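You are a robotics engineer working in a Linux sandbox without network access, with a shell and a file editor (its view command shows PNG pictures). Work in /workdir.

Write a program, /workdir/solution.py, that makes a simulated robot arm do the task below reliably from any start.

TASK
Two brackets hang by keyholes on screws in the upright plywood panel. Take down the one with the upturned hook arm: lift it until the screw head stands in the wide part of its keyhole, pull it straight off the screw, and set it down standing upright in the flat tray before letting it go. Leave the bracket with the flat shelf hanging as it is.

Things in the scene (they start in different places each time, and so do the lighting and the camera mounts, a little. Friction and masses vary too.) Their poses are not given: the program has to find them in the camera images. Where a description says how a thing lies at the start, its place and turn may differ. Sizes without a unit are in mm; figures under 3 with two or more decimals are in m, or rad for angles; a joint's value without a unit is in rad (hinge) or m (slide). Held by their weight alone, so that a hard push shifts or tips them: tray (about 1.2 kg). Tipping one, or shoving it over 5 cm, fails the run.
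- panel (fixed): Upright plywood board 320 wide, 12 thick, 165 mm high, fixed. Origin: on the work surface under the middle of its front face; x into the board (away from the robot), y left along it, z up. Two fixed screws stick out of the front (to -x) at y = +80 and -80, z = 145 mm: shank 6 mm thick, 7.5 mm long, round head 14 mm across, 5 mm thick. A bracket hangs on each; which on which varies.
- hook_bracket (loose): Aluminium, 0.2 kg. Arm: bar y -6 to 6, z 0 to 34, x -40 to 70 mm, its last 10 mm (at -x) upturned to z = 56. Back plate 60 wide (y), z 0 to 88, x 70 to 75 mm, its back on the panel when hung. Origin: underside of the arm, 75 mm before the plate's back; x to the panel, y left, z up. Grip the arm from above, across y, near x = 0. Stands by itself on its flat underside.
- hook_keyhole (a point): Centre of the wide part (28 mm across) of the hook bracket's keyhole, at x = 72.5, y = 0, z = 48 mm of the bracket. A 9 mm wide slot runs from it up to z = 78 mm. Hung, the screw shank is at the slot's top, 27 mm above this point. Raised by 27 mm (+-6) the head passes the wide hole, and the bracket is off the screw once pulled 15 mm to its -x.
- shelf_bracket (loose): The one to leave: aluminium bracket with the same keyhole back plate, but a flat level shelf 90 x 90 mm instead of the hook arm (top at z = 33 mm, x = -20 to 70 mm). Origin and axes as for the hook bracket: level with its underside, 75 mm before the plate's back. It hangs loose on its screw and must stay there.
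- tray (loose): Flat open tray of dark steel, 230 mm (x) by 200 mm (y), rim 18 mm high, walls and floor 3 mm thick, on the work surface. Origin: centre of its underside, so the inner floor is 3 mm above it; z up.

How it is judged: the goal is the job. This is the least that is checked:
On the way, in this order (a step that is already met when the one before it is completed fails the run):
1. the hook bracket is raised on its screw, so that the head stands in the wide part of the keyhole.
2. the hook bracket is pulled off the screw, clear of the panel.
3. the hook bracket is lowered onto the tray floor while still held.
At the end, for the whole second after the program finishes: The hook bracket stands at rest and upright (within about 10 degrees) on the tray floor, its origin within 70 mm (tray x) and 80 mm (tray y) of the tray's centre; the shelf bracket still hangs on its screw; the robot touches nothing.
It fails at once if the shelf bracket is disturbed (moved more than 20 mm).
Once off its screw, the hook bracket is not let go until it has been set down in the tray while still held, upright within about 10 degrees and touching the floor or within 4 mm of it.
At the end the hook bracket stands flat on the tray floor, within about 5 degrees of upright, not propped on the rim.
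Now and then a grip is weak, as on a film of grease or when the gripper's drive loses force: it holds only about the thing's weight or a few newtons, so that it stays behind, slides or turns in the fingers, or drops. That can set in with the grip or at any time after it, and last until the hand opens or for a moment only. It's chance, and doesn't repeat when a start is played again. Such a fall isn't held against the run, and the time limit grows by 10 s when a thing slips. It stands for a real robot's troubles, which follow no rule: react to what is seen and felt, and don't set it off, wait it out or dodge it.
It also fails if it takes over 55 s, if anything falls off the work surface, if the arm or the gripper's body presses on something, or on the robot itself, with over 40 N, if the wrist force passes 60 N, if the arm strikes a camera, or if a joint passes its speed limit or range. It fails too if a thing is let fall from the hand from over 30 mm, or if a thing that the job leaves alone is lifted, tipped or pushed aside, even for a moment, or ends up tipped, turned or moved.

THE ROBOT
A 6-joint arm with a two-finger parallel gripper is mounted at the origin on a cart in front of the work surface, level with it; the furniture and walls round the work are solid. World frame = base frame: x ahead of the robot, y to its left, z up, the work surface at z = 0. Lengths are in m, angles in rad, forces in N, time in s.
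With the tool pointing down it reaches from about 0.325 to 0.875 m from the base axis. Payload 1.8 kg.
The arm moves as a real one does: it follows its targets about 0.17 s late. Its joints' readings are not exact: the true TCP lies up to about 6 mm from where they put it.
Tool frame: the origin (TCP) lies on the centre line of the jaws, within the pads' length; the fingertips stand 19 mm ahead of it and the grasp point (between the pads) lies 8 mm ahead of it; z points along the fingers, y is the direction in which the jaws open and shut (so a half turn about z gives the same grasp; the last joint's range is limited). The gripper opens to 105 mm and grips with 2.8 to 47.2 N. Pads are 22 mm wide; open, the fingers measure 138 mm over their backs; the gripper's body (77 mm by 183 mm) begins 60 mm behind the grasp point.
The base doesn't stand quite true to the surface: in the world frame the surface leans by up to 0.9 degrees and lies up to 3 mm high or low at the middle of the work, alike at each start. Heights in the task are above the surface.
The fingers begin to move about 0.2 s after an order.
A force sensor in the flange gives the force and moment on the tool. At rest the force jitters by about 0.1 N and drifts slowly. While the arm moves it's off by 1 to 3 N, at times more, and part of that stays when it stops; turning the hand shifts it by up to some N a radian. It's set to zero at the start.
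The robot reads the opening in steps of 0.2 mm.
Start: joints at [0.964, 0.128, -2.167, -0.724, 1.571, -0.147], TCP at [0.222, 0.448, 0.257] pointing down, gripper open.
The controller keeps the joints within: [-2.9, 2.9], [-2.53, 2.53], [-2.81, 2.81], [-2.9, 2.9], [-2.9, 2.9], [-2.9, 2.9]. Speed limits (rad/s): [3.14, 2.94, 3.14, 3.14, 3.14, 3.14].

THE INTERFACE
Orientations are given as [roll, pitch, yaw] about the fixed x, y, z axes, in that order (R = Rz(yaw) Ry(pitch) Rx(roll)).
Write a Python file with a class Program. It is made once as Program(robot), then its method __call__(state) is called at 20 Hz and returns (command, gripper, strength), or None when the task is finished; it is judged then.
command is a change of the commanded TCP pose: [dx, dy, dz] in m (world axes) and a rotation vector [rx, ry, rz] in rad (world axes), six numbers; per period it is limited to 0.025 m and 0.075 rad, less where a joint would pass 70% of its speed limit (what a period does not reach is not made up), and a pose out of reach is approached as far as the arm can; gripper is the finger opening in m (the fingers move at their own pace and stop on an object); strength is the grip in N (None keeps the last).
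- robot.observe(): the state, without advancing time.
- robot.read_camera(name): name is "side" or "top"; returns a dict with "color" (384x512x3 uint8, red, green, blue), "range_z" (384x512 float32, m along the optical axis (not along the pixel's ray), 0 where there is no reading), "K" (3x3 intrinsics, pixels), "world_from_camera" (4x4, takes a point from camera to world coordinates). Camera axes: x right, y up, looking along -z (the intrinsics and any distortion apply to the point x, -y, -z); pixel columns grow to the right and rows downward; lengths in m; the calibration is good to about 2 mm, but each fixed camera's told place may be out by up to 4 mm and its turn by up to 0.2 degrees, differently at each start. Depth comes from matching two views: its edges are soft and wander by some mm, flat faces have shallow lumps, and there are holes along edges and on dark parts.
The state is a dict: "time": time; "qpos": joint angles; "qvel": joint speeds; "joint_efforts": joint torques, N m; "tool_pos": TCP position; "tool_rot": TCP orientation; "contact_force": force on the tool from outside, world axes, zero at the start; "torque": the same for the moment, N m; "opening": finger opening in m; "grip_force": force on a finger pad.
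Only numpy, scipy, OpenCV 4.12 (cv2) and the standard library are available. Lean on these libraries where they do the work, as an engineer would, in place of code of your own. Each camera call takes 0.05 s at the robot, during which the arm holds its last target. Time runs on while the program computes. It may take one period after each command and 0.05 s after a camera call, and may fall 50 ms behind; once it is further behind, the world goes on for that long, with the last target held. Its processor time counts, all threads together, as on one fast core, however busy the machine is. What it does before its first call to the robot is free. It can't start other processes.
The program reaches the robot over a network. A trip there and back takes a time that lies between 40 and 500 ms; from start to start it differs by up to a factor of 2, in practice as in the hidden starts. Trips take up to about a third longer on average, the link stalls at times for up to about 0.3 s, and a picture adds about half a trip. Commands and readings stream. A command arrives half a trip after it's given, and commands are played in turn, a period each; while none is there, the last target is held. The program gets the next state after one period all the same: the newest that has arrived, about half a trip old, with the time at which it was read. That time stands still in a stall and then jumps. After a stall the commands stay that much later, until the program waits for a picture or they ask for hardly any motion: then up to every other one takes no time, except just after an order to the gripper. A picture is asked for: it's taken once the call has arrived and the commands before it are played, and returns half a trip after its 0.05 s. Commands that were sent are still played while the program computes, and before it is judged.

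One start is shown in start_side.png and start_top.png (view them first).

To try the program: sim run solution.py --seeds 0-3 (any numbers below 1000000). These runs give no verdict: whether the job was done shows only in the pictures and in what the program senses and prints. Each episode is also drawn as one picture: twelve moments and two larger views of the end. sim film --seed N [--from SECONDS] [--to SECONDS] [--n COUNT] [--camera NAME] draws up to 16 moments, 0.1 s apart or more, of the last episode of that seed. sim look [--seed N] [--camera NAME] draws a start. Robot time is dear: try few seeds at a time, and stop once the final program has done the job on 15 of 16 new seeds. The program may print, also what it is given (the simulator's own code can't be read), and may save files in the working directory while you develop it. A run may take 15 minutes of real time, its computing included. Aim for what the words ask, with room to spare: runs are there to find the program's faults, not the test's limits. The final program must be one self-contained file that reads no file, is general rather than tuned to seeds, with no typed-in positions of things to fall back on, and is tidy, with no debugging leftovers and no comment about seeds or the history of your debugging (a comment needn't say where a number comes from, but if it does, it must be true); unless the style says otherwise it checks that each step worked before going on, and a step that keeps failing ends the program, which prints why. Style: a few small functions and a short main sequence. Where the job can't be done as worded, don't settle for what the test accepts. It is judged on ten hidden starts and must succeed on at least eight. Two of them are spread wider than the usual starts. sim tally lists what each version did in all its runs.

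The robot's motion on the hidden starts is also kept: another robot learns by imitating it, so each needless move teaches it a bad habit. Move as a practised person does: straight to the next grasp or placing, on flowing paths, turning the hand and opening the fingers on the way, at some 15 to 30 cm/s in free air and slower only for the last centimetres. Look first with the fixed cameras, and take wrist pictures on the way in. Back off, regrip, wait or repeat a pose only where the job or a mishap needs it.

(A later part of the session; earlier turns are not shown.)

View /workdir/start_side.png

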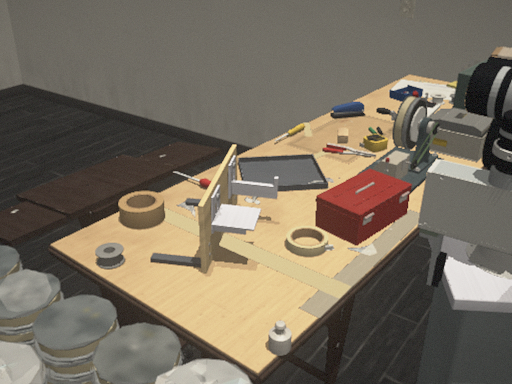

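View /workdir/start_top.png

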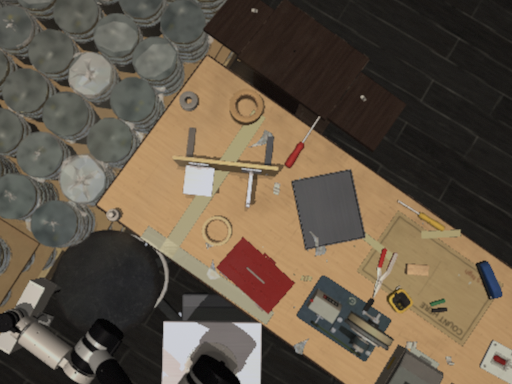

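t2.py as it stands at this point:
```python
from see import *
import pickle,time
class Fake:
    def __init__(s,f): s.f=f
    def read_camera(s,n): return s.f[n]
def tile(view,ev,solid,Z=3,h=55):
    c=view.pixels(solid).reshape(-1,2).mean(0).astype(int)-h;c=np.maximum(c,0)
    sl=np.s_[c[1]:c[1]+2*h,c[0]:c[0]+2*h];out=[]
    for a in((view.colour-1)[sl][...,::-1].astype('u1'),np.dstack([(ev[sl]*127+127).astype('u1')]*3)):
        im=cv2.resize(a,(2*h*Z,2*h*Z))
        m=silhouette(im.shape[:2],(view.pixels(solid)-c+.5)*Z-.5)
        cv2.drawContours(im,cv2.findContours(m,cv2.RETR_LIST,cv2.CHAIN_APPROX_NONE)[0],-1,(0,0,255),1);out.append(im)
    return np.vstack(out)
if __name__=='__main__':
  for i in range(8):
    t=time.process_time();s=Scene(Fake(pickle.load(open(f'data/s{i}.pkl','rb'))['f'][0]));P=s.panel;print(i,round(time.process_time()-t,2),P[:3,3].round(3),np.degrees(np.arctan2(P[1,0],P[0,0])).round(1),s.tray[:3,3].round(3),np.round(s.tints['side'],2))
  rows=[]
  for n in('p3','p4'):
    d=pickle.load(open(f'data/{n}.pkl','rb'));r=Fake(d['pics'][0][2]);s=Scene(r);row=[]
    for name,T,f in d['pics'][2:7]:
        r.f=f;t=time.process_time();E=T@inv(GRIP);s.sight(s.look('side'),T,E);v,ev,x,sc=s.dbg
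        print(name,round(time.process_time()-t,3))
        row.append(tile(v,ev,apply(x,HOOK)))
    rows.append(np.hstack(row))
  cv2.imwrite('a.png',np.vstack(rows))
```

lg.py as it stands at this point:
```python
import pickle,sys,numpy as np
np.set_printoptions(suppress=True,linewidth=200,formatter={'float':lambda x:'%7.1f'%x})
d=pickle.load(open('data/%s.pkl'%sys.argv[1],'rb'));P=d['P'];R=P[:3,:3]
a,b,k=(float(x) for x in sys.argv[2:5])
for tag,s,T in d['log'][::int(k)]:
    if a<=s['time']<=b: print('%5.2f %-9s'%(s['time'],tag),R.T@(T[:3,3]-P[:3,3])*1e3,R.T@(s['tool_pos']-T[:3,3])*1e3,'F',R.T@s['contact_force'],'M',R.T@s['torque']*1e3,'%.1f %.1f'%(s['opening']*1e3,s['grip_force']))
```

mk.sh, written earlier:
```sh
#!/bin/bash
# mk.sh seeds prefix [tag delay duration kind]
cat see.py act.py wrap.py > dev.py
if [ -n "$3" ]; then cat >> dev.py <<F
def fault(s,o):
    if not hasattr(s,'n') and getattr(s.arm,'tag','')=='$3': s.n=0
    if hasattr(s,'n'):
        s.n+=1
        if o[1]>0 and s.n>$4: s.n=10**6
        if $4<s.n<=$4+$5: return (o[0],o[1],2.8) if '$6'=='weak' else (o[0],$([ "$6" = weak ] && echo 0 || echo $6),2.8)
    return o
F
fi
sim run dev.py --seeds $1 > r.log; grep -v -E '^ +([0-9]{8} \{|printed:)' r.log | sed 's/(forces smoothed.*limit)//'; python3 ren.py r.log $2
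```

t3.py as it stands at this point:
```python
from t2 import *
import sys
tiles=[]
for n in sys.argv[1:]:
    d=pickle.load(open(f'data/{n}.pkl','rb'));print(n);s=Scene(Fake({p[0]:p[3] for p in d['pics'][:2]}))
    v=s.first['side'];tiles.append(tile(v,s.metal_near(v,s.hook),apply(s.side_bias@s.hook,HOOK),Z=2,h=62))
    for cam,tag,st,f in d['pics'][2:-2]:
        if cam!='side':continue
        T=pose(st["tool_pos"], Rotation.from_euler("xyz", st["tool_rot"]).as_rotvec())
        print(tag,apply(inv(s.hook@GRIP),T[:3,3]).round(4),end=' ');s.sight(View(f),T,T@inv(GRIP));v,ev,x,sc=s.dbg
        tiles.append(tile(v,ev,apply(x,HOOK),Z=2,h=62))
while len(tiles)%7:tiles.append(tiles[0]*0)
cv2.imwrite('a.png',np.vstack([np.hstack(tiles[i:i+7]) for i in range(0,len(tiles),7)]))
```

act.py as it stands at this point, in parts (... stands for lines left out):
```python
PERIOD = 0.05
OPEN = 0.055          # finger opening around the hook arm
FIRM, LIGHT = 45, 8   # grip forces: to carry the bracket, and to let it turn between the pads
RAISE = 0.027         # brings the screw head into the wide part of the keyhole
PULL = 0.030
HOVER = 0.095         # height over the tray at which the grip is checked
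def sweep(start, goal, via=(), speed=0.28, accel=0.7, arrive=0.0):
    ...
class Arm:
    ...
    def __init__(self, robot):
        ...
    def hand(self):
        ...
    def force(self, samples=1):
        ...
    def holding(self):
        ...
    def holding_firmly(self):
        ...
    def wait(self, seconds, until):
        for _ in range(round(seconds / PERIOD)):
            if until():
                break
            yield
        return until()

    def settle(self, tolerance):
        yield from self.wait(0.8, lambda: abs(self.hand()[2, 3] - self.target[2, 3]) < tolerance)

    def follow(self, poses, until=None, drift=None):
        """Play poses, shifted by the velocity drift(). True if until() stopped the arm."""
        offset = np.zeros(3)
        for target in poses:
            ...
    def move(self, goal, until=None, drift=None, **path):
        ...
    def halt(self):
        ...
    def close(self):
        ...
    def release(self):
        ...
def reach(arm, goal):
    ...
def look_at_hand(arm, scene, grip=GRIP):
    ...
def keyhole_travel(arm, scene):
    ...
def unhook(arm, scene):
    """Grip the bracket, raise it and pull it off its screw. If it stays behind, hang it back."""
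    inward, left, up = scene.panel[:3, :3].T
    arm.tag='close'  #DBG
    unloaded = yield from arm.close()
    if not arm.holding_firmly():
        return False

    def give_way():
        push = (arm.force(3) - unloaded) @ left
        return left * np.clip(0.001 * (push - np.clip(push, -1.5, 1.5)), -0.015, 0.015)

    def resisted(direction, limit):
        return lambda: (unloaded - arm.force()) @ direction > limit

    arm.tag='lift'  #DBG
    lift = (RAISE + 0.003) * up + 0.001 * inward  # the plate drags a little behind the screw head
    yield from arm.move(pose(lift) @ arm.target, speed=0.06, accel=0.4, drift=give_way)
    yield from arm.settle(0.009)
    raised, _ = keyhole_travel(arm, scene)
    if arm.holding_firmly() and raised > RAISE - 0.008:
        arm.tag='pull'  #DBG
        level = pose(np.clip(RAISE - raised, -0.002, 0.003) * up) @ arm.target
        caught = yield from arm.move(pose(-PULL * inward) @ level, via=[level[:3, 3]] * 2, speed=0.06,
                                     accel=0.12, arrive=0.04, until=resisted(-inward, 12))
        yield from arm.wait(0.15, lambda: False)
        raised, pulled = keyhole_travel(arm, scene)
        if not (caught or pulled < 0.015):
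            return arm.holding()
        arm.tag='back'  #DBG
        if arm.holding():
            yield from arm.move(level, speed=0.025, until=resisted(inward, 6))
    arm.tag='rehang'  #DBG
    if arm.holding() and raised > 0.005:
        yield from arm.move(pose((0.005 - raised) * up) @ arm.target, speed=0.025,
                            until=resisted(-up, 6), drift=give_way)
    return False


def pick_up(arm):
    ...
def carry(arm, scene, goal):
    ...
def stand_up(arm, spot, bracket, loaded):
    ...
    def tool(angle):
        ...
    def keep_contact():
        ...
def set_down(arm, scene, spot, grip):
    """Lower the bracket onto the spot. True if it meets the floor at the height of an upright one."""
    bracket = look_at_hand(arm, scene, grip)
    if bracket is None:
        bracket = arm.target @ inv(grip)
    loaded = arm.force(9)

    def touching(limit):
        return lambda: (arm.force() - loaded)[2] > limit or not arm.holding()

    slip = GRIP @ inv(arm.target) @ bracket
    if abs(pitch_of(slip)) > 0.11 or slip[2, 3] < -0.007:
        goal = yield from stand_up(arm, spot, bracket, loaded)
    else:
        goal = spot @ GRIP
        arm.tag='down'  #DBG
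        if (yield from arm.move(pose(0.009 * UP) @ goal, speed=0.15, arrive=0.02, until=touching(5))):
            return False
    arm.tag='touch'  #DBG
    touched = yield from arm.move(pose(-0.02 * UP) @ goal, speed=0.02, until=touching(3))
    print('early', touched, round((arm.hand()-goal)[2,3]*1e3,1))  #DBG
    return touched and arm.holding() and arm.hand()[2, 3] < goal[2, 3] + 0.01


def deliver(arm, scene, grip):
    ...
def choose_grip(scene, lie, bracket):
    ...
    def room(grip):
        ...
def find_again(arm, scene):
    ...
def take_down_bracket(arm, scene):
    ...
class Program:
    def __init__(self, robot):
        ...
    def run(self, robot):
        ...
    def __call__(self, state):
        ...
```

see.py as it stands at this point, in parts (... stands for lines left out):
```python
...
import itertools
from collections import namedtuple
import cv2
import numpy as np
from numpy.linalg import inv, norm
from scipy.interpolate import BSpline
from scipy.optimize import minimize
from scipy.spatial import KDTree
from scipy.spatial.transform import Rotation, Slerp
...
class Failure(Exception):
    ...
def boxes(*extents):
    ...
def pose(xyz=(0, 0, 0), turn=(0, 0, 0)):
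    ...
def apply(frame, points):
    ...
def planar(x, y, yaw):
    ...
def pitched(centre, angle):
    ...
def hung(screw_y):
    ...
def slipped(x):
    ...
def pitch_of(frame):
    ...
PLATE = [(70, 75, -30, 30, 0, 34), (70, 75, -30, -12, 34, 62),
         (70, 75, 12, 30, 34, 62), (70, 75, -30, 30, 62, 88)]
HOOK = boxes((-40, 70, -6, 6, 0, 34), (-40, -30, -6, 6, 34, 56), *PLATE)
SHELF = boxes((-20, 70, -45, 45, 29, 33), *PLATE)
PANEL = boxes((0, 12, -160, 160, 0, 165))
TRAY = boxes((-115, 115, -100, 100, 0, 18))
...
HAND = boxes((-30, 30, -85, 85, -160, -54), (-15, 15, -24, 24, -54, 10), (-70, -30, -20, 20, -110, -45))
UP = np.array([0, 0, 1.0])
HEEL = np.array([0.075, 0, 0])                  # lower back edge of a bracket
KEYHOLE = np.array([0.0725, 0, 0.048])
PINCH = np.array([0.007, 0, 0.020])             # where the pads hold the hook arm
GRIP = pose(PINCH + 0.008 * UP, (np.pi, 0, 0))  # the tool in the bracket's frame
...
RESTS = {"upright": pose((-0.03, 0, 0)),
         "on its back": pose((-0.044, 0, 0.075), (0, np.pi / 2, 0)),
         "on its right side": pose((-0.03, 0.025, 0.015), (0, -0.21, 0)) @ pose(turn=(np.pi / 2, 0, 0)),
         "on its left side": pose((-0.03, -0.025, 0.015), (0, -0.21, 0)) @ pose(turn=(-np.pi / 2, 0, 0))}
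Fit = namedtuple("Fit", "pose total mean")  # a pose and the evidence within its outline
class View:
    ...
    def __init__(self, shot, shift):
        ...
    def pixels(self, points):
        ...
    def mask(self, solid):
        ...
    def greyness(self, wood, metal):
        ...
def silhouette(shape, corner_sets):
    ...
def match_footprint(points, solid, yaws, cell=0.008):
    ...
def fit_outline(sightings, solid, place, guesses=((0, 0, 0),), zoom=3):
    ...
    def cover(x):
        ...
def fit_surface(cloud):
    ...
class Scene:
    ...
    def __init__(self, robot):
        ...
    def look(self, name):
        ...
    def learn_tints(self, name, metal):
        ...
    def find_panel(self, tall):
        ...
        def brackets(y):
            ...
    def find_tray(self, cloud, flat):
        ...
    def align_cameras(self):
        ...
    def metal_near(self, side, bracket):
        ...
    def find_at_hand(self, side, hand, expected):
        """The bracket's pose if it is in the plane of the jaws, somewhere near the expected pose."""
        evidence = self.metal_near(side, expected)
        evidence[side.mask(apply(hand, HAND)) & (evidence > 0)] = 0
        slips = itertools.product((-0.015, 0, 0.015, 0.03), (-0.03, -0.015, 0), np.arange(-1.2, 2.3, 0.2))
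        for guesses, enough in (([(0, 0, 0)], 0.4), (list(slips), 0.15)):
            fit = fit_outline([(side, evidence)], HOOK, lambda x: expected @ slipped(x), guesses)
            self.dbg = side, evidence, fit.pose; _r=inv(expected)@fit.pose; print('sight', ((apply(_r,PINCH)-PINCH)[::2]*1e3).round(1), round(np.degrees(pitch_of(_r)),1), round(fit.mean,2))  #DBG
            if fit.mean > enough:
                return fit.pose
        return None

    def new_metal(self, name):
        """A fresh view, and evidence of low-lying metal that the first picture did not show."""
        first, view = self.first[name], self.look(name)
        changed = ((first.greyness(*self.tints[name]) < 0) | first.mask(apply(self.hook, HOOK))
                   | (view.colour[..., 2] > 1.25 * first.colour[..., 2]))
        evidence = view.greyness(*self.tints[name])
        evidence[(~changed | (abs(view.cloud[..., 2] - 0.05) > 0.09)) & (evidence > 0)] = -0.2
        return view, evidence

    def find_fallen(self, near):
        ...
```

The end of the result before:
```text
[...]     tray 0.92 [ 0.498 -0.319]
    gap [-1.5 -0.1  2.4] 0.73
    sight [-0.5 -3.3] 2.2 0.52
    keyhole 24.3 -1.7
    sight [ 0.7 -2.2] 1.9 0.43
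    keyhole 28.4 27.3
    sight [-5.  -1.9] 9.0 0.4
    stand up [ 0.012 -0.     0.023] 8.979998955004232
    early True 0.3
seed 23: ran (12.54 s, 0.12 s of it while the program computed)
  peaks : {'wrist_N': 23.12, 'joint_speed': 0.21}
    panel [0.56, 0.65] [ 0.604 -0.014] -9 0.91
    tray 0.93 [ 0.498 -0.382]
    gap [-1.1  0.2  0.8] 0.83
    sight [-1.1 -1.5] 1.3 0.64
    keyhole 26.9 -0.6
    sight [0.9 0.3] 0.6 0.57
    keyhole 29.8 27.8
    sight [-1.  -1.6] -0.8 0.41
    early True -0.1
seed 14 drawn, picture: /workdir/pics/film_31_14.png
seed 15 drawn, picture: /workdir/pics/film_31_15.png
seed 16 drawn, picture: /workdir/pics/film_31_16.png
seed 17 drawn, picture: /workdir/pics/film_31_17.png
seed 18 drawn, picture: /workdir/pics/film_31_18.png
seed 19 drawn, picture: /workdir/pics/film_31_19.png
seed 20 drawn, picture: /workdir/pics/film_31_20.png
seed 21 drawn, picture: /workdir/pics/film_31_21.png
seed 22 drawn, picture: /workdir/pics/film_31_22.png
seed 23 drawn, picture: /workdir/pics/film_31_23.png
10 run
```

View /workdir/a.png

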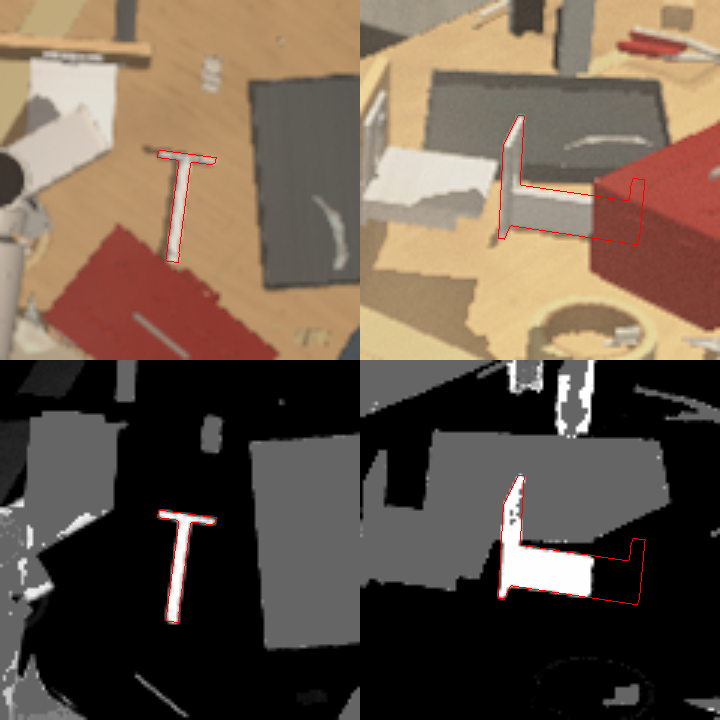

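```bash
cd /workdir; cat > t3.py <<'E'
from t2 import *
import sys
tiles=[]
for n in sys.argv[2:]:
    d=pickle.load(open(f'data/{n}.pkl','rb'));print(n);r=Fake({p[0]:p[3] for p in d['pics'][:2]});s=Scene(r)
    for cam,tag,st,f in d['pics'][2:-2]:
        if cam!='side' or (tag!=sys.argv[1] and sys.argv[1]!='all'):continue
        T=pose(st["tool_pos"], Rotation.from_euler("xyz", st["tool_rot"]).as_rotvec());r.f={'side':f}
        s.find_at_hand(s.look('side'),T,T@inv(GRIP));v,ev,x=s.dbg
        tiles.append(tile(v,ev,apply(x,HOOK),Z=3,h=50))
while len(tiles)%5:tiles.append(tiles[0]*0)
cv2.imwrite('a.png',np.vstack([np.hstack(tiles[i:i+5]) for i in range(0,len(tiles),5)]))
E
cat > ends.py <<'E'
import pickle,sys,cv2,numpy as np
ims=[]
for n in sys.argv[1:]:
    d=pickle.load(open(f'data/{n}.pkl','rb'));im=cv2.resize(d['pics'][-1][3]['color'][125:290,175:370,::-1],None,fx=2,fy=2,interpolation=cv2.INTER_CUBIC)
    cv2.putText(im,n,(5,18),0,.6,(0,255,255),2);ims.append(im)
while len(ims)%4:ims.append(ims[0]*0)
cv2.imwrite('b.png',np.vstack([np.hstack(ims[i:i+4]) for i in range(0,len(ims),4)]))
E
python3 t3.py carry r{14..23} | grep -E '^(r|sight)' | tr '\n' ' '; python3 ends.py r{14..23} r8 w13; echo; python3 lg.py r22 5 11 2; python3 lg.py r21 3.3 6 2;  python3 lg.py r23 9 10.5 1
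```

View /workdir/a.png

View /workdir/b.png

```text
r14 sight [ 4.1 -2.5] 1.9 0.42 r15 sight [-5.  -0.2] 2.0 0.4 sight [-3.8 -0. ] 1.7 0.4 r16 sight [-0.2  1.9] -1.0 0.39 sight [-0.6  2.1] -0.9 0.39 r17 sight [-3.3 -3.8] 0.3 0.41 r18 sight [-6.3  0.8] 4.4 0.42 r19 sight [-1.5 -2.7] 2.8 0.38 sight [-1.1 -2.5] 2.4 0.38 r20 sight [-1.9  5.3] 5.4 0.31 sight [-2.3  5.2] 5.2 0.31 r21 sight [ 0.5 -1.5] 0.1 0.36 sight [ 1.2 -1.5] 1.3 0.36 r22 sight [-5.  -1.9] 9.0 0.4 r23 sight [-1.  -1.6] -0.8 0.41 
 5.04 pull      [  -91.4   -80.0   128.6] [   22.8    -0.2     2.2] F [    0.1     2.1    -1.8] M [   42.8    68.1    56.3] 11.9 45.0
 5.14 pull      [  -95.8   -80.0   128.6] [   24.4     0.3     0.7] F [   -0.0     2.0    -1.5] M [   29.2    25.3    51.6] 11.9 45.0
 5.23 pull      [  -97.8   -80.0   128.6] [   21.7     0.7    -0.8] F [   -0.3     2.2    -2.6] M [   20.3    94.8    43.5] 11.9 45.0
 5.34 pull      [  -97.8   -80.0   128.6] [   16.8     0.4    -0.0] F [    0.2     1.8    -1.7] M [   28.4    37.4    50.7] 11.9 45.0
 5.78 carry     [  -97.9   -80.1   134.2] [    0.8     0.4    -4.8] F [   -0.3     1.6    -1.5] M [   27.3    50.4    34.8] 11.9 45.0
 5.88 carry     [  -97.9   -81.7   146.5] [    0.6     2.0   -16.9] F [   -0.0     1.6    -2.1] M [   11.5    86.4    45.2] 11.9 45.0
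 5.97 carry     [  -98.0   -89.8   163.9] [    1.0    10.0   -31.9] F [    0.3     2.0    -1.3] M [   26.1     1.6    51.7] 11.9 45.0
 6.06 carry     [  -98.1  -112.0   176.5] [   -2.5    32.4   -41.4] F [   -0.5     2.1    -2.4] M [   32.9    43.1    45.6] 11.9 45.0
 6.06 carry     [  -98.1  -139.8   179.1] [   -2.4    60.1   -44.0] F [   -0.5     2.1    -2.4] M [   32.9    43.1    45.6] 11.9 45.0
 6.28 carry     [  -98.1  -167.7   179.5] [   -2.2    75.5   -14.5] F [   -0.3     1.1     0.6] M [  -30.8    33.9    62.1] 11.9 45.0
 6.38 carry     [  -98.1  -195.6   179.9] [   -1.7    97.5    -7.0] F [   -0.5     3.6    -1.7] M [  142.7    52.8    68.4] 11.9 45.0
 6.46 carry     [  -98.1  -223.5   180.2] [   -2.6   114.6    -5.5] F [   -0.8     3.5    -1.3] M [  135.7    76.7    53.9] 11.9 45.0
 6.57 carry     [  -97.5  -251.5   180.6] [   -2.7   117.9    -2.3] F [   -0.5     2.7    -1.5] M [   49.1    46.4    66.8] 11.9 45.0
 6.67 carry     [  -94.6  -279.2   180.9] [   -5.3   119.0    -0.3] F [   -0.6     1.3    -0.9] M [   49.1    62.5    63.9] 11.9 45.0
 6.77 carry     [  -88.5  -306.5   181.2] [  -10.6   118.6     2.4] F [   -0.9     2.1    -1.7] M [   29.4    50.8    58.8] 11.9 45.0
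 6.87 carry     [  -80.1  -332.9   178.1] [  -18.7   117.5     6.2] F [   -0.9     1.5    -1.9] M [   20.2    51.9    76.5] 11.9 45.0
 6.97 carry     [  -71.6  -356.4   170.4] [  -26.1   111.2    14.3] F [    0.5     2.2    -2.2] M [   28.6    88.0    59.4] 11.9 45.0
 7.08 carry     [  -64.3  -375.7   160.7] [  -30.2   102.9    24.5] F [   -0.7     1.7    -2.2] M [   28.7    99.6    61.4] 11.9 45.0
 7.17 carry     [  -58.3  -391.3   151.2] [  -31.0    93.4    34.4] F [   -0.5     2.2    -1.1] M [   27.8    91.7    59.5] 11.9 45.0
 7.25 carry     [  -53.5  -403.6   142.6] [  -29.3    83.5    41.6] F [   -0.3     1.8    -1.2] M [    7.9    56.0    63.1] 11.9 45.0
 7.25 carry     [  -49.8  -413.0   135.5] [  -33.0    93.0    48.7] F [   -0.3     1.8    -1.2] M [    7.9    56.0    63.1] 11.9 45.0
 7.47 carry     [  -47.2  -419.6   130.4] [  -19.6    50.7    35.1] F [    0.1     1.2    -1.4] M [  -12.3    23.2    55.9] 11.9 45.0
 7.57 carry     [  -45.7  -423.4   127.3] [  -16.5    40.5    28.0] F [   -0.9     3.1    -2.5] M [   12.2    46.8    45.1] 11.9 45.0
 7.67 heel      [  -44.7  -425.0   125.9] [  -12.2    28.0    19.9] F [   -0.7     2.0    -1.8] M [  -13.2     9.7    61.7] 11.9 45.0
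 8.06 heel      [  -42.7  -425.1   124.3] [   -3.3     2.5     3.3] F [   -0.4     2.0    -1.6] M [   12.8    20.5    61.9] 11.9 45.0
 8.15 heel      [  -40.7  -425.2   119.6] [   -4.4     1.6     7.6] F [   -0.3     2.3    -1.4] M [   40.4    32.3    70.3] 11.9 45.0
 8.26 heel      [  -39.2  -425.3   112.3] [   -4.7     0.3    15.2] F [   -0.3     2.4    -1.2] M [   29.0    34.7    58.9] 11.9 45.0
 8.35 heel      [  -37.9  -425.4   102.4] [   -4.6    -0.8    23.1] F [   -0.1     1.9    -1.4] M [   33.1    28.9    75.9] 11.9 45.0
 8.46 heel      [  -37.0  -425.6    91.1] [   -4.4    -1.8    28.2] F [   -0.3     2.2    -1.5] M [   34.2    33.1    73.1] 11.9 45.0
 8.56 heel      [  -36.4  -425.7    80.9] [   -4.2    -2.4    29.7] F [   -1.0     1.7    -1.5] M [   41.6    25.0    66.2] 11.9 45.0
 8.66 heel      [  -36.1  -425.8    71.9] [   -3.1    -1.9    27.9] F [    0.2     2.9    -1.4] M [   28.4    20.5    59.0] 11.9 45.0
 8.76 heel      [  -35.9  -425.9    64.2] [   -2.1    -0.6    24.3] F [   -0.6     1.8    -1.5] M [   36.5    27.0    71.2] 11.9 45.0
 8.86 heel      [  -35.8  -426.0    57.6] [   -1.2     0.2    20.9] F [   -0.3     2.1    -0.9] M [   32.1    34.0    57.6] 11.9 45.0
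 8.96 heel      [  -35.7  -426.1    52.3] [   -0.5     0.5    17.9] F [    0.8     1.7    -1.8] M [   44.5    14.9    56.8] 11.9 45.0
 9.06 heel      [  -35.7  -426.2    48.2] [   -0.1     0.6    14.9] F [   -0.6     1.9    -1.6] M [   35.3    20.5    50.3] 11.9 45.0
 9.15 heel      [  -35.6  -426.2    45.3] [    0.1     0.6    12.3] F [   -0.3     2.5    -1.3] M [   33.5     5.8    53.3] 11.9 45.0
 9.25 heel      [  -35.6  -426.2    43.7] [    0.2     0.5     8.9] F [    0.1     2.2    -1.4] M [   27.5    10.9    27.3] 11.9 45.0
 9.35 arc       [  -35.6  -426.2    43.0] [    0.2     0.5     5.8] F [    0.2     1.3    -1.7] M [   25.4    22.2    48.3] 11.9 45.0
 9.45 arc       [  -36.3  -426.2    41.4] [    1.0     0.5     4.8] F [    0.1     2.0    -1.1] M [   38.6    22.7    58.6] 12.1 8.0
 9.56 arc       [  -38.1  -426.2    38.1] [    3.1     0.2     7.0] F [   -0.3     2.0     1.2] M [  125.9   -73.7    68.9] 12.1 8.0
 9.66 arc       [  -39.3  -426.2    34.5] [    6.2    -0.9    11.4] F [   -0.1     2.0    -2.2] M [   32.2   112.2    54.4] 12.1 8.0
 9.76 arc       [  -39.8  -426.2    31.9] [   10.7    -0.2    14.5] F [   -0.0     1.7    -0.3] M [   47.5    -8.1    56.3] 12.1 8.0
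 9.85 touch     [  -39.9  -426.3    30.6] [    8.2     1.4    10.1] F [   -1.3     1.4     0.7] M [   24.7   -20.1    32.3] 12.1 8.0
 9.96 touch     [  -39.9  -426.3    28.7] [    4.5     2.0     7.3] F [    0.7     1.2     1.1] M [   27.5  -185.2    14.1] 12.1 8.0
10.05 release   [  -37.8  -424.4    33.0] [    0.4    -0.2     0.9] F [    0.3     3.7    13.4] M [  552.1  -183.5    89.2] 12.1 8.0
10.16 release   [  -37.8  -424.4    33.0] [    0.4    -1.5     0.8] F [    0.2     4.7    14.3] M [  591.6  -149.6   103.4] 12.1 8.0
10.25 release   [  -37.8  -424.4    33.0] [    0.2    -1.7     0.3] F [    2.0     3.6    14.5] M [  330.9  -385.1   105.6] 12.1 8.0
10.36 release   [  -37.8  -424.4    33.0] [   -1.1    -1.2    -1.3] F [   -1.8     1.9    -2.1] M [   66.6    83.8    39.0] 14.3 0.0
10.45 release   [  -37.8  -424.4    33.0] [   -1.8    -0.6    -2.2] F [   -0.0     1.7     0.6] M [   -5.0   -32.8    39.3] 28.1 0.0
10.55 release   [  -37.8  -424.3    34.2] [   -2.1    -0.4    -3.7] F [   -0.3     1.7    -0.0] M [   25.1   -14.6    47.0] 46.8 0.0
10.66 release   [  -37.9  -424.3    41.1] [   -1.9    -0.8    -9.5] F [   -0.3     1.7    -0.3] M [   22.6    -2.7    43.7] 54.1 0.0
10.75 release   [  -38.0  -424.1    54.3] [   -1.1    -0.5   -21.5] F [   -0.4     1.9    -0.1] M [    3.9   -20.9    56.0] 54.9 0.0
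10.85 release   [  -38.1  -423.9    71.5] [   -0.4    -0.1   -35.6] F [   -0.6     1.7    -0.4] M [   37.5     2.5    58.3] 55.1 0.0
10.95 release   [  -38.1  -423.7    86.1] [    0.7    -0.6   -41.5] F [   -0.3     2.1    -1.1] M [   37.0    -7.4    66.5] 55.1 0.0
 3.32 close     [  -68.8    80.0    95.9] [    1.2     0.8     2.6] F [    0.8    -2.1     0.6] M [   13.5    44.1    36.0] 35.8 0.0
 3.42 close     [  -68.8    80.0    95.9] [    0.9     0.6     2.2] F [    0.2    -2.5     0.9] M [ -139.1    58.3    25.4] 17.1 0.4
 3.50 lift      [  -68.8    79.7    98.0] [    0.9     0.5    -0.1] F [   -2.7    -9.2     3.9] M [-1021.9   394.0  -294.0] 12.3 44.2
 3.62 lift      [  -68.6    79.2   103.1] [    0.8     0.9    -5.4] F [   -3.2    -8.1     4.7] M [ -888.7   515.4  -241.1] 12.3 44.2
 3.71 lift      [  -68.4    78.7   108.8] [    0.6     1.4   -11.0] F [   -3.2    -8.1     4.8] M [ -895.7   508.3  -228.1] 12.3 44.2
 3.81 lift      [  -68.2    78.2   114.4] [    0.4     1.9   -16.7] F [   -3.0    -7.7     3.7] M [ -859.9   485.3  -236.5] 12.3 44.2
 3.90 lift      [  -68.0    77.8   119.8] [   -0.4     1.8   -21.1] F [    0.4    -4.8    -2.4] M [ -383.0    73.1  -174.9] 12.3 43.9
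 4.02 lift      [  -67.9    77.7   123.5] [   -1.1     0.8   -19.2] F [    1.9    -4.6    -3.7] M [ -368.5  -108.0  -124.8] 12.1 44.3
 4.12 lift      [  -67.9    77.5   125.5] [   -1.0     0.5   -13.4] F [    4.4    -3.9    -2.6] M [ -169.7  -421.7   -14.8] 11.9 44.1
 4.22 pull      [  -67.8    77.5   126.1] [   -1.3     0.5    -7.4] F [    0.7    -2.1    -0.8] M [  -39.0    42.2    55.7] 11.9 44.2
 4.53 pull      [  -68.0    77.5   127.2] [   -1.1     0.7    -1.7] F [    0.4    -1.3    -1.6] M [    8.4    58.8    31.2] 11.9 44.2
 4.62 pull      [  -70.1    77.5   128.3] [    1.3     0.8    -2.5] F [    0.1    -1.3    -1.7] M [   43.3    75.9    50.3] 11.9 44.2
 4.72 pull      [  -73.5    77.5   128.6] [    5.2     0.3    -2.7] F [    0.1    -1.2    -1.9] M [    8.4    59.5    23.8] 11.9 44.2
 4.83 pull      [  -78.1    77.5   128.8] [   10.0     0.2    -1.3] F [    0.6    -1.8    -2.1] M [   -0.7    69.7    29.0] 11.9 44.2
 4.92 pull      [  -83.7    77.5   128.8] [   16.2     0.4     1.3] F [    0.2    -0.8    -1.5] M [   13.4    72.0    33.0] 11.9 44.2
 5.03 pull      [  -89.0    77.5   128.9] [   19.8    -0.1     2.8] F [    1.3    -1.0    -0.9] M [   34.6    12.1    43.0] 11.9 44.2
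 5.12 pull      [  -93.7    77.5   128.9] [   19.1    -2.1     1.1] F [    0.5    -0.8    -1.8] M [   10.3    93.0    27.0] 11.9 44.2
 5.23 pull      [  -97.8    77.5   128.9] [   17.3    -2.7     0.9] F [    0.2    -2.3    -2.0] M [   -4.7    78.1    37.1] 11.9 44.2
 5.33 pull      [  -97.8    77.5   128.9] [   11.4    -1.6     1.0] F [    0.6    -1.9    -2.0] M [   -6.8    75.8    42.4] 11.9 44.2
 5.42 carry     [  -97.9    77.5   131.3] [    6.8    -0.7    -1.5] F [    0.8    -1.3    -0.8] M [   13.9    78.6    48.1] 11.9 44.2
 5.72 carry     [  -97.9    76.9   140.0] [    0.5     1.2   -10.1] F [    0.4    -1.4    -1.5] M [    5.7    73.2    25.1] 11.9 44.2
 5.83 carry     [  -98.0    72.7   155.1] [    0.5     5.3   -25.2] F [    0.5    -1.5    -2.2] M [    1.7    69.1    39.5] 11.9 44.2
 5.93 carry     [  -98.1    58.9   172.7] [    0.9    19.3   -39.3] F [    0.5    -1.6    -2.0] M [   14.4    -1.4    31.3] 11.9 44.2
 9.00 touch     [  -59.1  -380.1    35.2] [    0.6     0.6     6.8] F [   -1.3    -6.7    -2.7] M [   28.5    25.1    35.9] 11.9 44.7
 9.05 touch     [  -59.1  -380.1    34.3] [    0.6     0.6     6.7] F [   -1.5    -6.5    -2.2] M [   20.6    26.4    23.0] 11.9 44.7
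 9.09 touch     [  -59.1  -380.1    33.3] [    0.7     0.5     7.0] F [   -1.1    -6.8    -2.0] M [   33.2    38.8    23.2] 11.9 44.7
 9.14 touch     [  -59.1  -380.2    32.3] [    0.7     0.5     7.2] F [   -1.7    -6.4    -2.1] M [   19.3    33.9    33.5] 11.9 44.7
 9.20 touch     [  -59.0  -380.2    31.3] [    0.7     0.5     7.2] F [   -1.5    -6.5    -1.9] M [   24.5    25.3    23.1] 11.9 44.7
 9.25 touch     [  -59.0  -380.2    30.3] [    0.6     0.6     7.1] F [   -1.0    -6.4    -2.4] M [    5.7    26.6    34.9] 11.9 44.7
 9.30 touch     [  -59.0  -380.2    29.3] [    0.4     0.7     6.9] F [   -1.5    -6.8    -1.8] M [   23.9    25.7    40.1] 11.9 44.7
 9.35 touch     [  -59.0  -380.2    28.3] [    0.2     0.8     6.6] F [   -1.6    -6.5    -1.7] M [   40.8    27.1    39.8] 11.9 44.7
 9.40 touch     [  -59.0  -380.2    27.4] [   -0.0     1.0     6.3] F [   -1.3    -6.7    -2.1] M [   33.1    15.9    28.4] 11.9 44.7
 9.45 touch     [  -59.0  -380.2    26.4] [   -0.2     1.1     6.1] F [   -1.0    -6.6    -2.1] M [   34.7    24.9    31.4] 11.9 44.7
 9.49 touch     [  -59.0  -380.2    25.4] [   -0.4     1.3     6.1] F [   -2.4    -6.8    -1.1] M [   77.0   -12.3    36.6] 11.9 44.7
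 9.55 touch     [  -59.1  -379.6    29.8] [   -0.0     0.2     1.1] F [   -2.5    -4.8     8.1] M [  556.5   -94.4    74.0] 11.9 44.7
 9.59 release   [  -59.1  -379.6    29.8] [    0.3    -0.3     1.1] F [   -3.3    -4.4    13.0] M [  720.7   161.4    30.0] 11.9 44.8
 9.65 release   [  -59.1  -379.6    29.8] [    0.6    -0.8     1.0] F [   -5.2    -3.7    20.5] M [  946.9   554.6    43.4] 11.9 44.8
 9.70 release   [  -59.1  -379.6    29.8] [    0.9    -1.0     1.0] F [   -5.8    -3.2    24.0] M [  978.8   801.2    56.4] 11.9 44.9
 9.75 release   [  -59.1  -379.6    29.8] [    0.8    -1.0     1.0] F [   -5.7    -2.9    22.7] M [  976.9   803.4    71.2] 11.9 44.9
 9.80 release   [  -59.1  -379.6    29.8] [    0.8    -1.0     1.0] F [   -5.8    -3.5    22.7] M [  952.1   818.4    50.4] 11.9 44.9
 9.85 release   [  -59.1  -379.6    29.8] [    0.8    -1.0     1.0] F [   -6.0    -3.4    22.5] M [  966.7   805.4    79.0] 11.9 44.9
 9.89 release   [  -59.1  -379.6    29.8] [    0.4    -0.8     0.3] F [   -2.0    -6.6    -0.4] M [   -3.8     0.8    31.6] 13.3 0.0
 9.95 release   [  -59.1  -379.6    29.8] [    0.3    -0.7     0.3] F [   -1.6    -6.9     0.3] M [   14.0   -39.3    46.0] 20.9 0.0
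10.00 release   [  -59.1  -379.6    29.8] [    0.1    -0.6     0.0] F [   -1.0    -6.6     0.8] M [   -0.2   -41.6    33.2] 29.5 0.0
10.05 release   [  -59.1  -379.6    29.8] [   -0.3    -0.3    -0.5] F [   -1.2    -7.0     0.1] M [   22.3   -13.8    28.2] 38.6 0.0
10.10 release   [  -59.1  -379.6    31.0] [   -0.5    -0.1    -2.0] F [   -0.9    -6.7    -0.1] M [    9.7   -17.1    28.0] 47.8 0.0
10.15 release   [  -59.1  -379.6    33.7] [   -0.7     0.0    -5.0] F [   -1.5    -6.2     0.1] M [   25.9   -17.4    22.3] 52.5 0.0
10.20 release   [  -59.1  -379.5    37.9] [   -0.9     0.1    -9.4] F [   -1.3    -6.3     0.4] M [   20.4   -35.3    18.7] 54.1 0.0
10.25 release   [  -59.2  -379.5    43.7] [   -1.0     0.1   -15.4] F [   -0.9    -6.6     0.6] M [   18.1   -19.1    25.0] 54.7 0.0
10.30 release   [  -59.2  -379.4    51.1] [   -1.2     0.3   -23.0] F [   -1.4    -6.7    -0.4] M [   12.1   -11.5    15.5] 54.9 0.0
10.35 release   [  -59.3  -379.3    59.9] [   -1.2     0.2   -30.9] F [   -1.4    -7.2    -0.9] M [   23.5   -13.7    23.3] 54.9 0.0
10.40 release   [  -59.3  -379.2    68.3] [   -1.0     0.0   -37.0] F [   -1.3    -6.3    -0.9] M [   11.3    -6.5    35.4] 55.1 0.0
10.45 release   [  -59.4  -379.1    76.0] [   -0.4    -0.4   -40.5] F [   -1.9    -5.8    -0.8] M [   13.4   -10.6    26.1] 55.1 0.0
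10.50 release   [  -59.4  -379.1    82.9] [    0.4    -1.0   -41.3] F [   -1.6    -6.2    -0.7] M [   23.0   -13.4    21.7] 55.1 0.0
```

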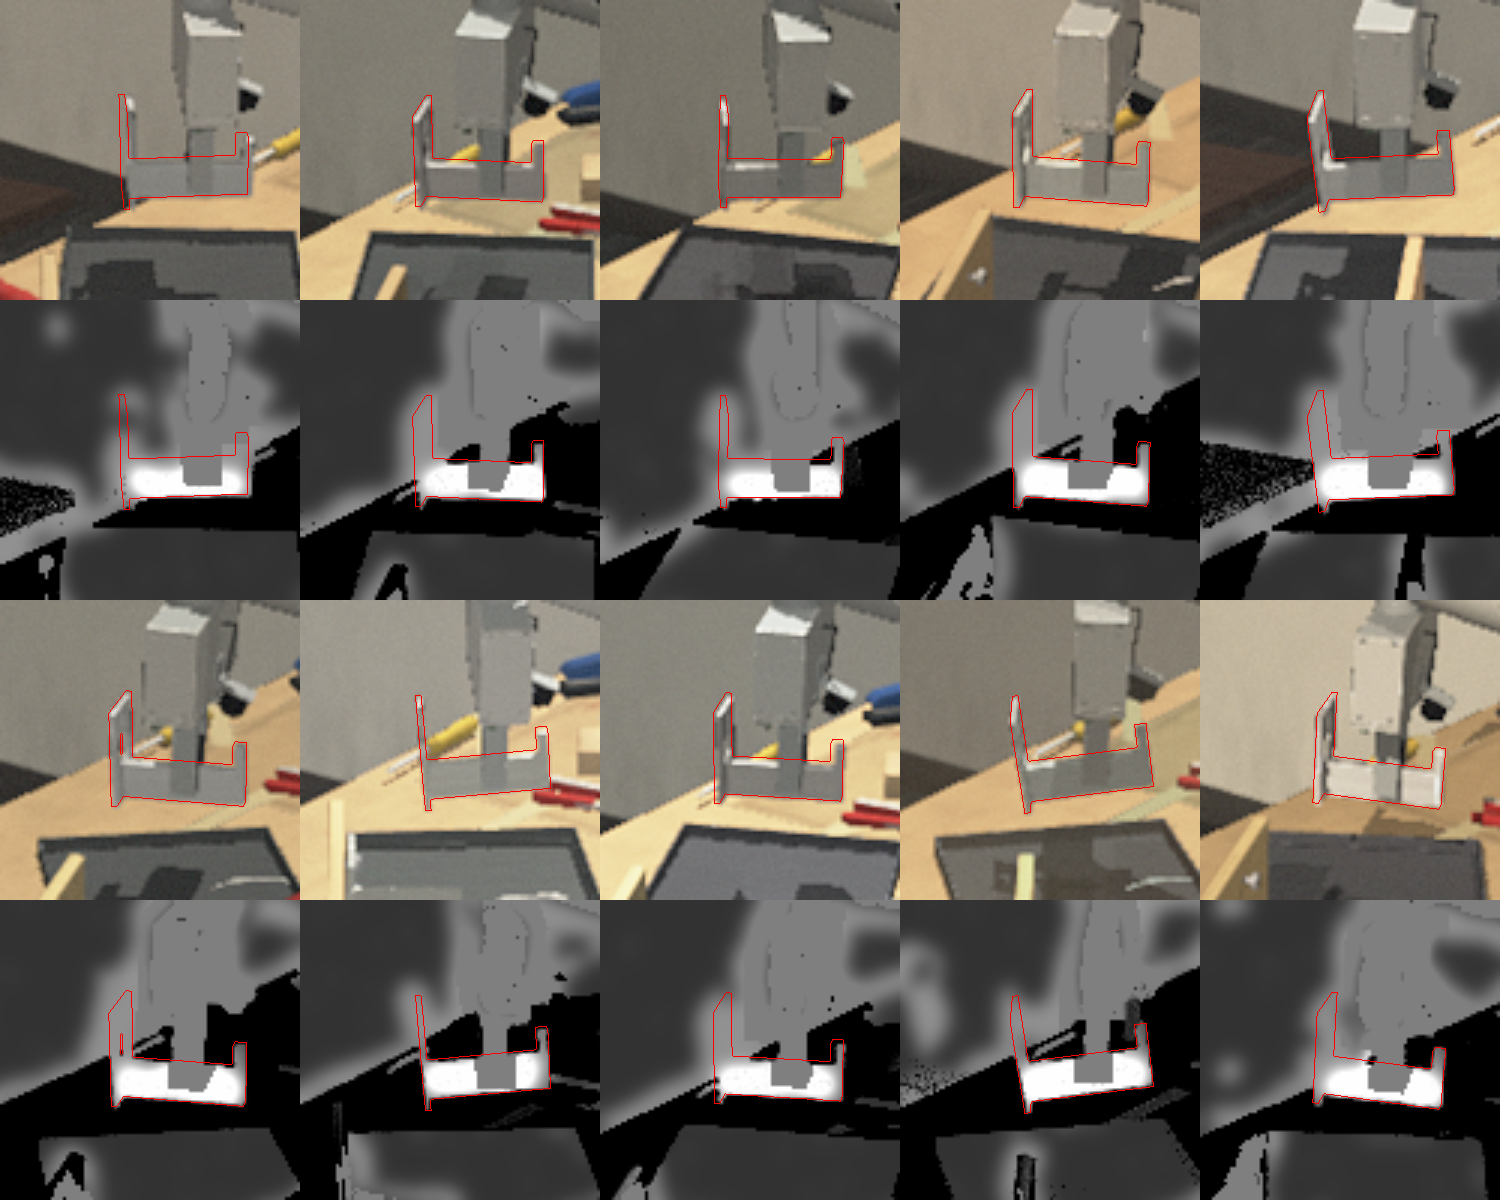

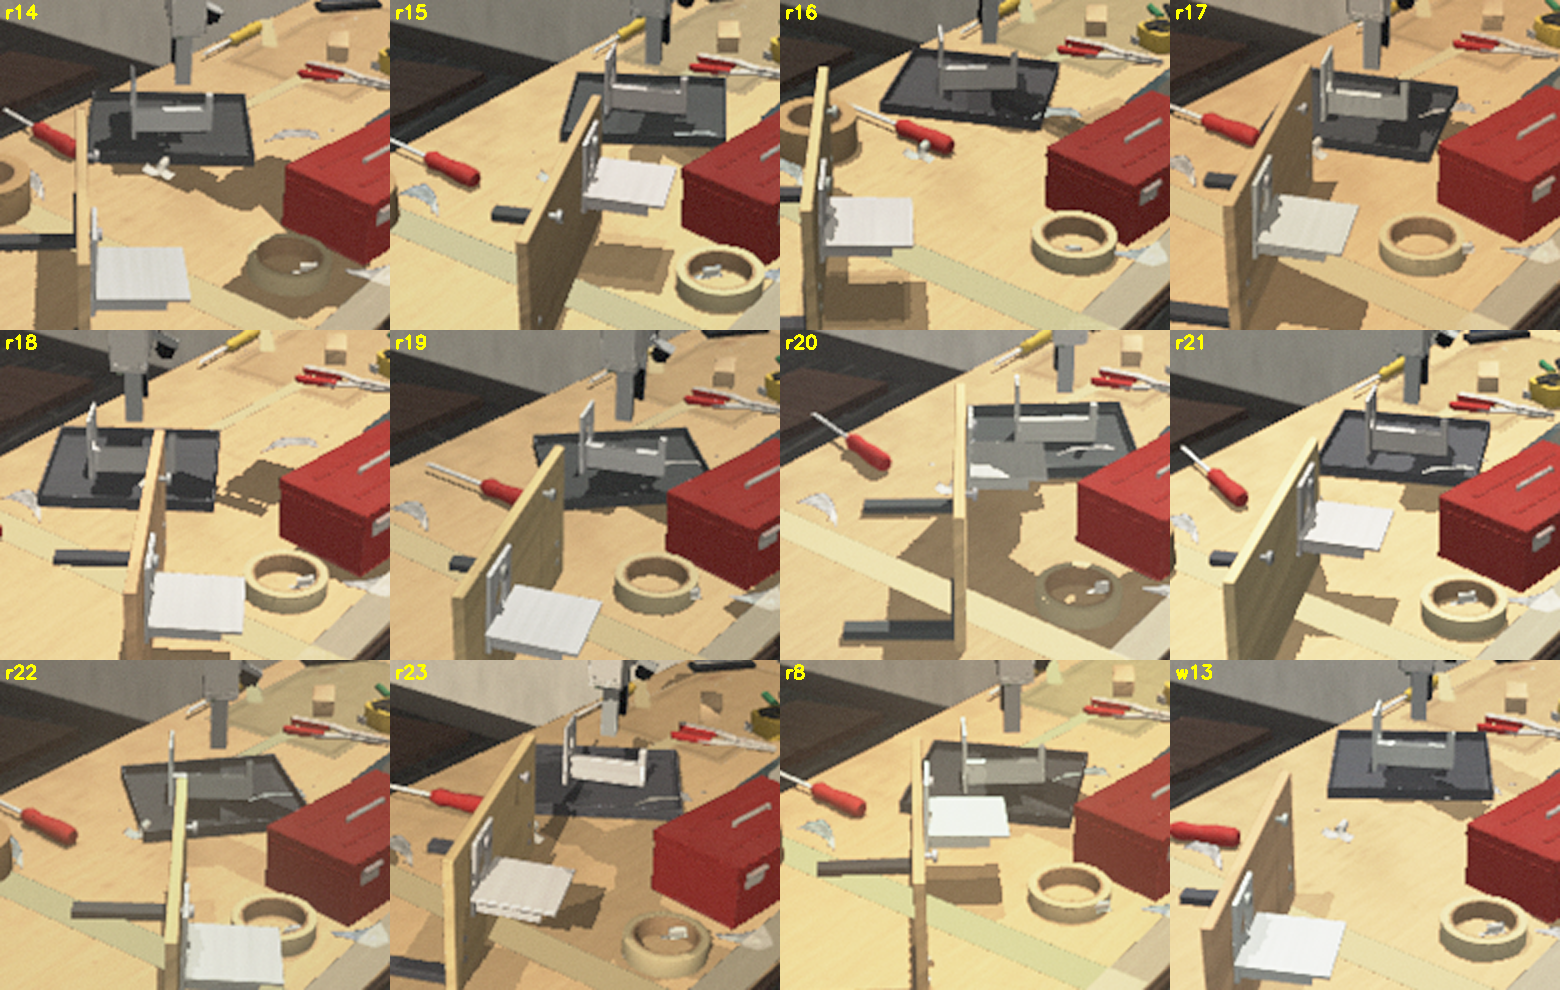

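```bash
cd /workdir; python3 - <<'E'
def rep(s,a,b):
    assert a in s,a
    return s.replace(a,b)
s=open('act.py').read()
s=rep(s,'''    def settle(self, tolerance):
        yield from self.wait(0.8, lambda: abs(self.hand()[2, 3] - self.target[2, 3]) < tolerance)''','''    def catch_up(self):
        """Let the lagging arm come near its target."""
        yield from self.wait(0.8, lambda: norm((self.target - self.hand())[:3, 3]) < 0.011)''')
s=rep(s,"arm.settle(0.009)","arm.catch_up()")
s=rep(s,"yield from arm.wait(0.15, lambda: False)","yield from arm.catch_up()")
s=rep(s,"        goal = spot @ GRIP\n","        goal = spot @ pitched(PINCH, -pitch_of(slip)) @ GRIP\n")
s=rep(s,"slip[2, 3] < -0.007","slip[2, 3] < -0.008")
s=rep(s,"speed=0.02, until=touching(3)","speed=0.016, until=touching(3)")
s=rep(s,"pose(0.009 * UP) @ goal, speed=0.15, arrive=0.02","pose(0.008 * UP) @ goal, speed=0.15, arrive=0.016")
open('act.py','w').write(s)
s=open('see.py').read()
s=rep(s,"([(0, 0, 0)], 0.4)","([(0, 0, 0)], 0.3)")
s=rep(s,"& (evidence > 0)] = -0.2\n","& (evidence > 0)] = -0.2\n        evidence[(first.cloud[..., 2] > 0.04) & (view.cloud[..., 2] > 0.04) & (evidence < 0)] = -0.1  # may hide it\n")
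open('see.py','w').write(s)
E
./mk.sh 10 d carry 22 8 0.014; ./mk.sh 7 d lift 0 22 0.013; ./mk.sh 17 d pull 0 999 0.0119; ./mk.sh 14 d carry 0 8 0.014
```

```text
seed 10: ran (23.18 s, 0.35 s of it while the program computed)
  peaks : {'wrist_N': 14.51, 'joint_speed': 0.23}
    panel [0.8, 0.59] [0.611 0.029] -5 0.84
    tray 0.95 [ 0.466 -0.35 ]
    gap [-0.6  0.1 -1.1] 0.79
    sight [-1.5 -4.5] 4.8 0.64
    keyhole 19.8 -2.0
    sight [-1.8 -3.7] 4.7 0.63
    keyhole 16.1 1.4
    sight [0.1 0.7] -0.4 0.7
    The grip failed; the bracket is still on its screw.
    sight [-0.9 -4.1] 1.1 0.63
    keyhole 24.6 -0.8
    sight [-0.9 -2.2] 1.3 0.61
    keyhole 22.5 2.5
    sight [ 0.1 -0.2] -0.2 0.68
    The grip failed; the bracket is still on its screw.
    sight [ -2.  -29.6] 0.2 0.74
    keyhole 0.1 -0.0
    sight [0.  0.3] -0.0 0.73
    The grip failed; the bracket is still on its screw.
    sight [-1.4 -5.1] 0.7 0.64
    keyhole 24.1 -0.1
    sight [ 1.2 -2.7] 0.6 0.58
    keyhole 29.5 27.3
    sight [8.8 9.6] -21.8 -0.97
    sight [ 25.9 -27.5] -21.5 -0.97
    fallen {'upright': (470, 0.42), 'on its back': (180, 0.12), 'on its right side': (647, 0.55), 'on its left side': (410, 0.35)}
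    The bracket fell and lies on its right side.
    room []
    Stopped: the bracket was dropped and lies on its right side, where the hand cannot take it
seed 10 drawn, picture: /workdir/pics/film_32_10.png
1 run
seed 7: ran (15.32 s, 0.08 s of it while the program computed)
  peaks : {'wrist_N': 27.42, 'joint_speed': 0.24}
    panel [0.59, 0.77] [0.556 0.071] -6 0.86
    tray 0.93 [ 0.578 -0.279]
    gap [-2.   0.2  3.6] 0.73
    sight [ -1.7 -29.1] -0.6 0.72
    keyhole 1.5 0.1
    sight [-0.   0.2] -0.7 0.75
    The grip failed; the bracket is still on its screw.
    sight [-0.9 -2.3] 1.9 0.6
    keyhole 25.5 -1.1
    sight [ 2.7 -1.3] 2.6 0.54
    keyhole 27.3 25.0
    sight [-3.8  4.3] 0.8 0.35
    early True 1.6
seed 7 drawn, picture: /workdir/pics/film_33_7.png
1 run
seed 17: ran (20.29 s, 0.17 s of it while the program computed)
  peaks : {'wrist_N': 19.01, 'joint_speed': 0.21}
    panel [0.58, 0.72] [0.597 0.026] -7 0.83
    tray 0.92 [ 0.522 -0.311]
    gap [ 0.2 -0.1  8.9] 0.8
    sight [-1.4 -3.6] 2.3 0.61
    keyhole 23.7 -0.9
    sight [15.  -6.7] 12.0 0.61
    keyhole 12.8 9.0
    sight [-0.6  1.4] 0.1 0.79
    The grip failed; the bracket is still on its screw.
    sight [ -3.1 -29.8] 0.4 0.79
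    keyhole -0.3 0.9
    sight [-0.1  0.2] -0.3 0.81
    The grip failed; the bracket is still on its screw.
    sight [-2.  -3.3] 1.9 0.64
    keyhole 24.5 -0.1
    sight [ 3.5 -2.9] 0.7 0.63
    keyhole 29.0 25.1
    sight [-3.7 -2.9] 1.1 0.45
    early True 0.5
seed 17 drawn, picture: /workdir/pics/film_34_17.png
1 run
seed 14: ran (11.63 s, 0.35 s of it while the program computed)
  peaks : {'wrist_N': 11.18, 'joint_speed': 0.23}
    panel [0.58, 0.66] [0.631 0.113] 10 0.9
    tray 0.93 [ 0.586 -0.33 ]
    gap [4.1 0.7 4.5] 0.59
    sight [-2.4 -4.7] 1.2 0.48
    keyhole 23.9 0.6
    sight [ 2.4 -1. ] 1.6 0.46
    keyhole 30.2 25.8
    sight [   2.9 -185.9] -14.6 0.0
    sight [ 24.6 -55.5] 106.1 -0.29
    fallen {'upright': (93, 0.07), 'on its back': (-331, -0.24), 'on its right side': (273, 0.17), 'on its left side': (580, 0.37)}
    The bracket fell and lies on its left side.
    room []
    Stopped: the bracket was dropped and lies on its left side, where the hand cannot take it
seed 14 drawn, picture: /workdir/pics/film_35_14.png
1 run
```

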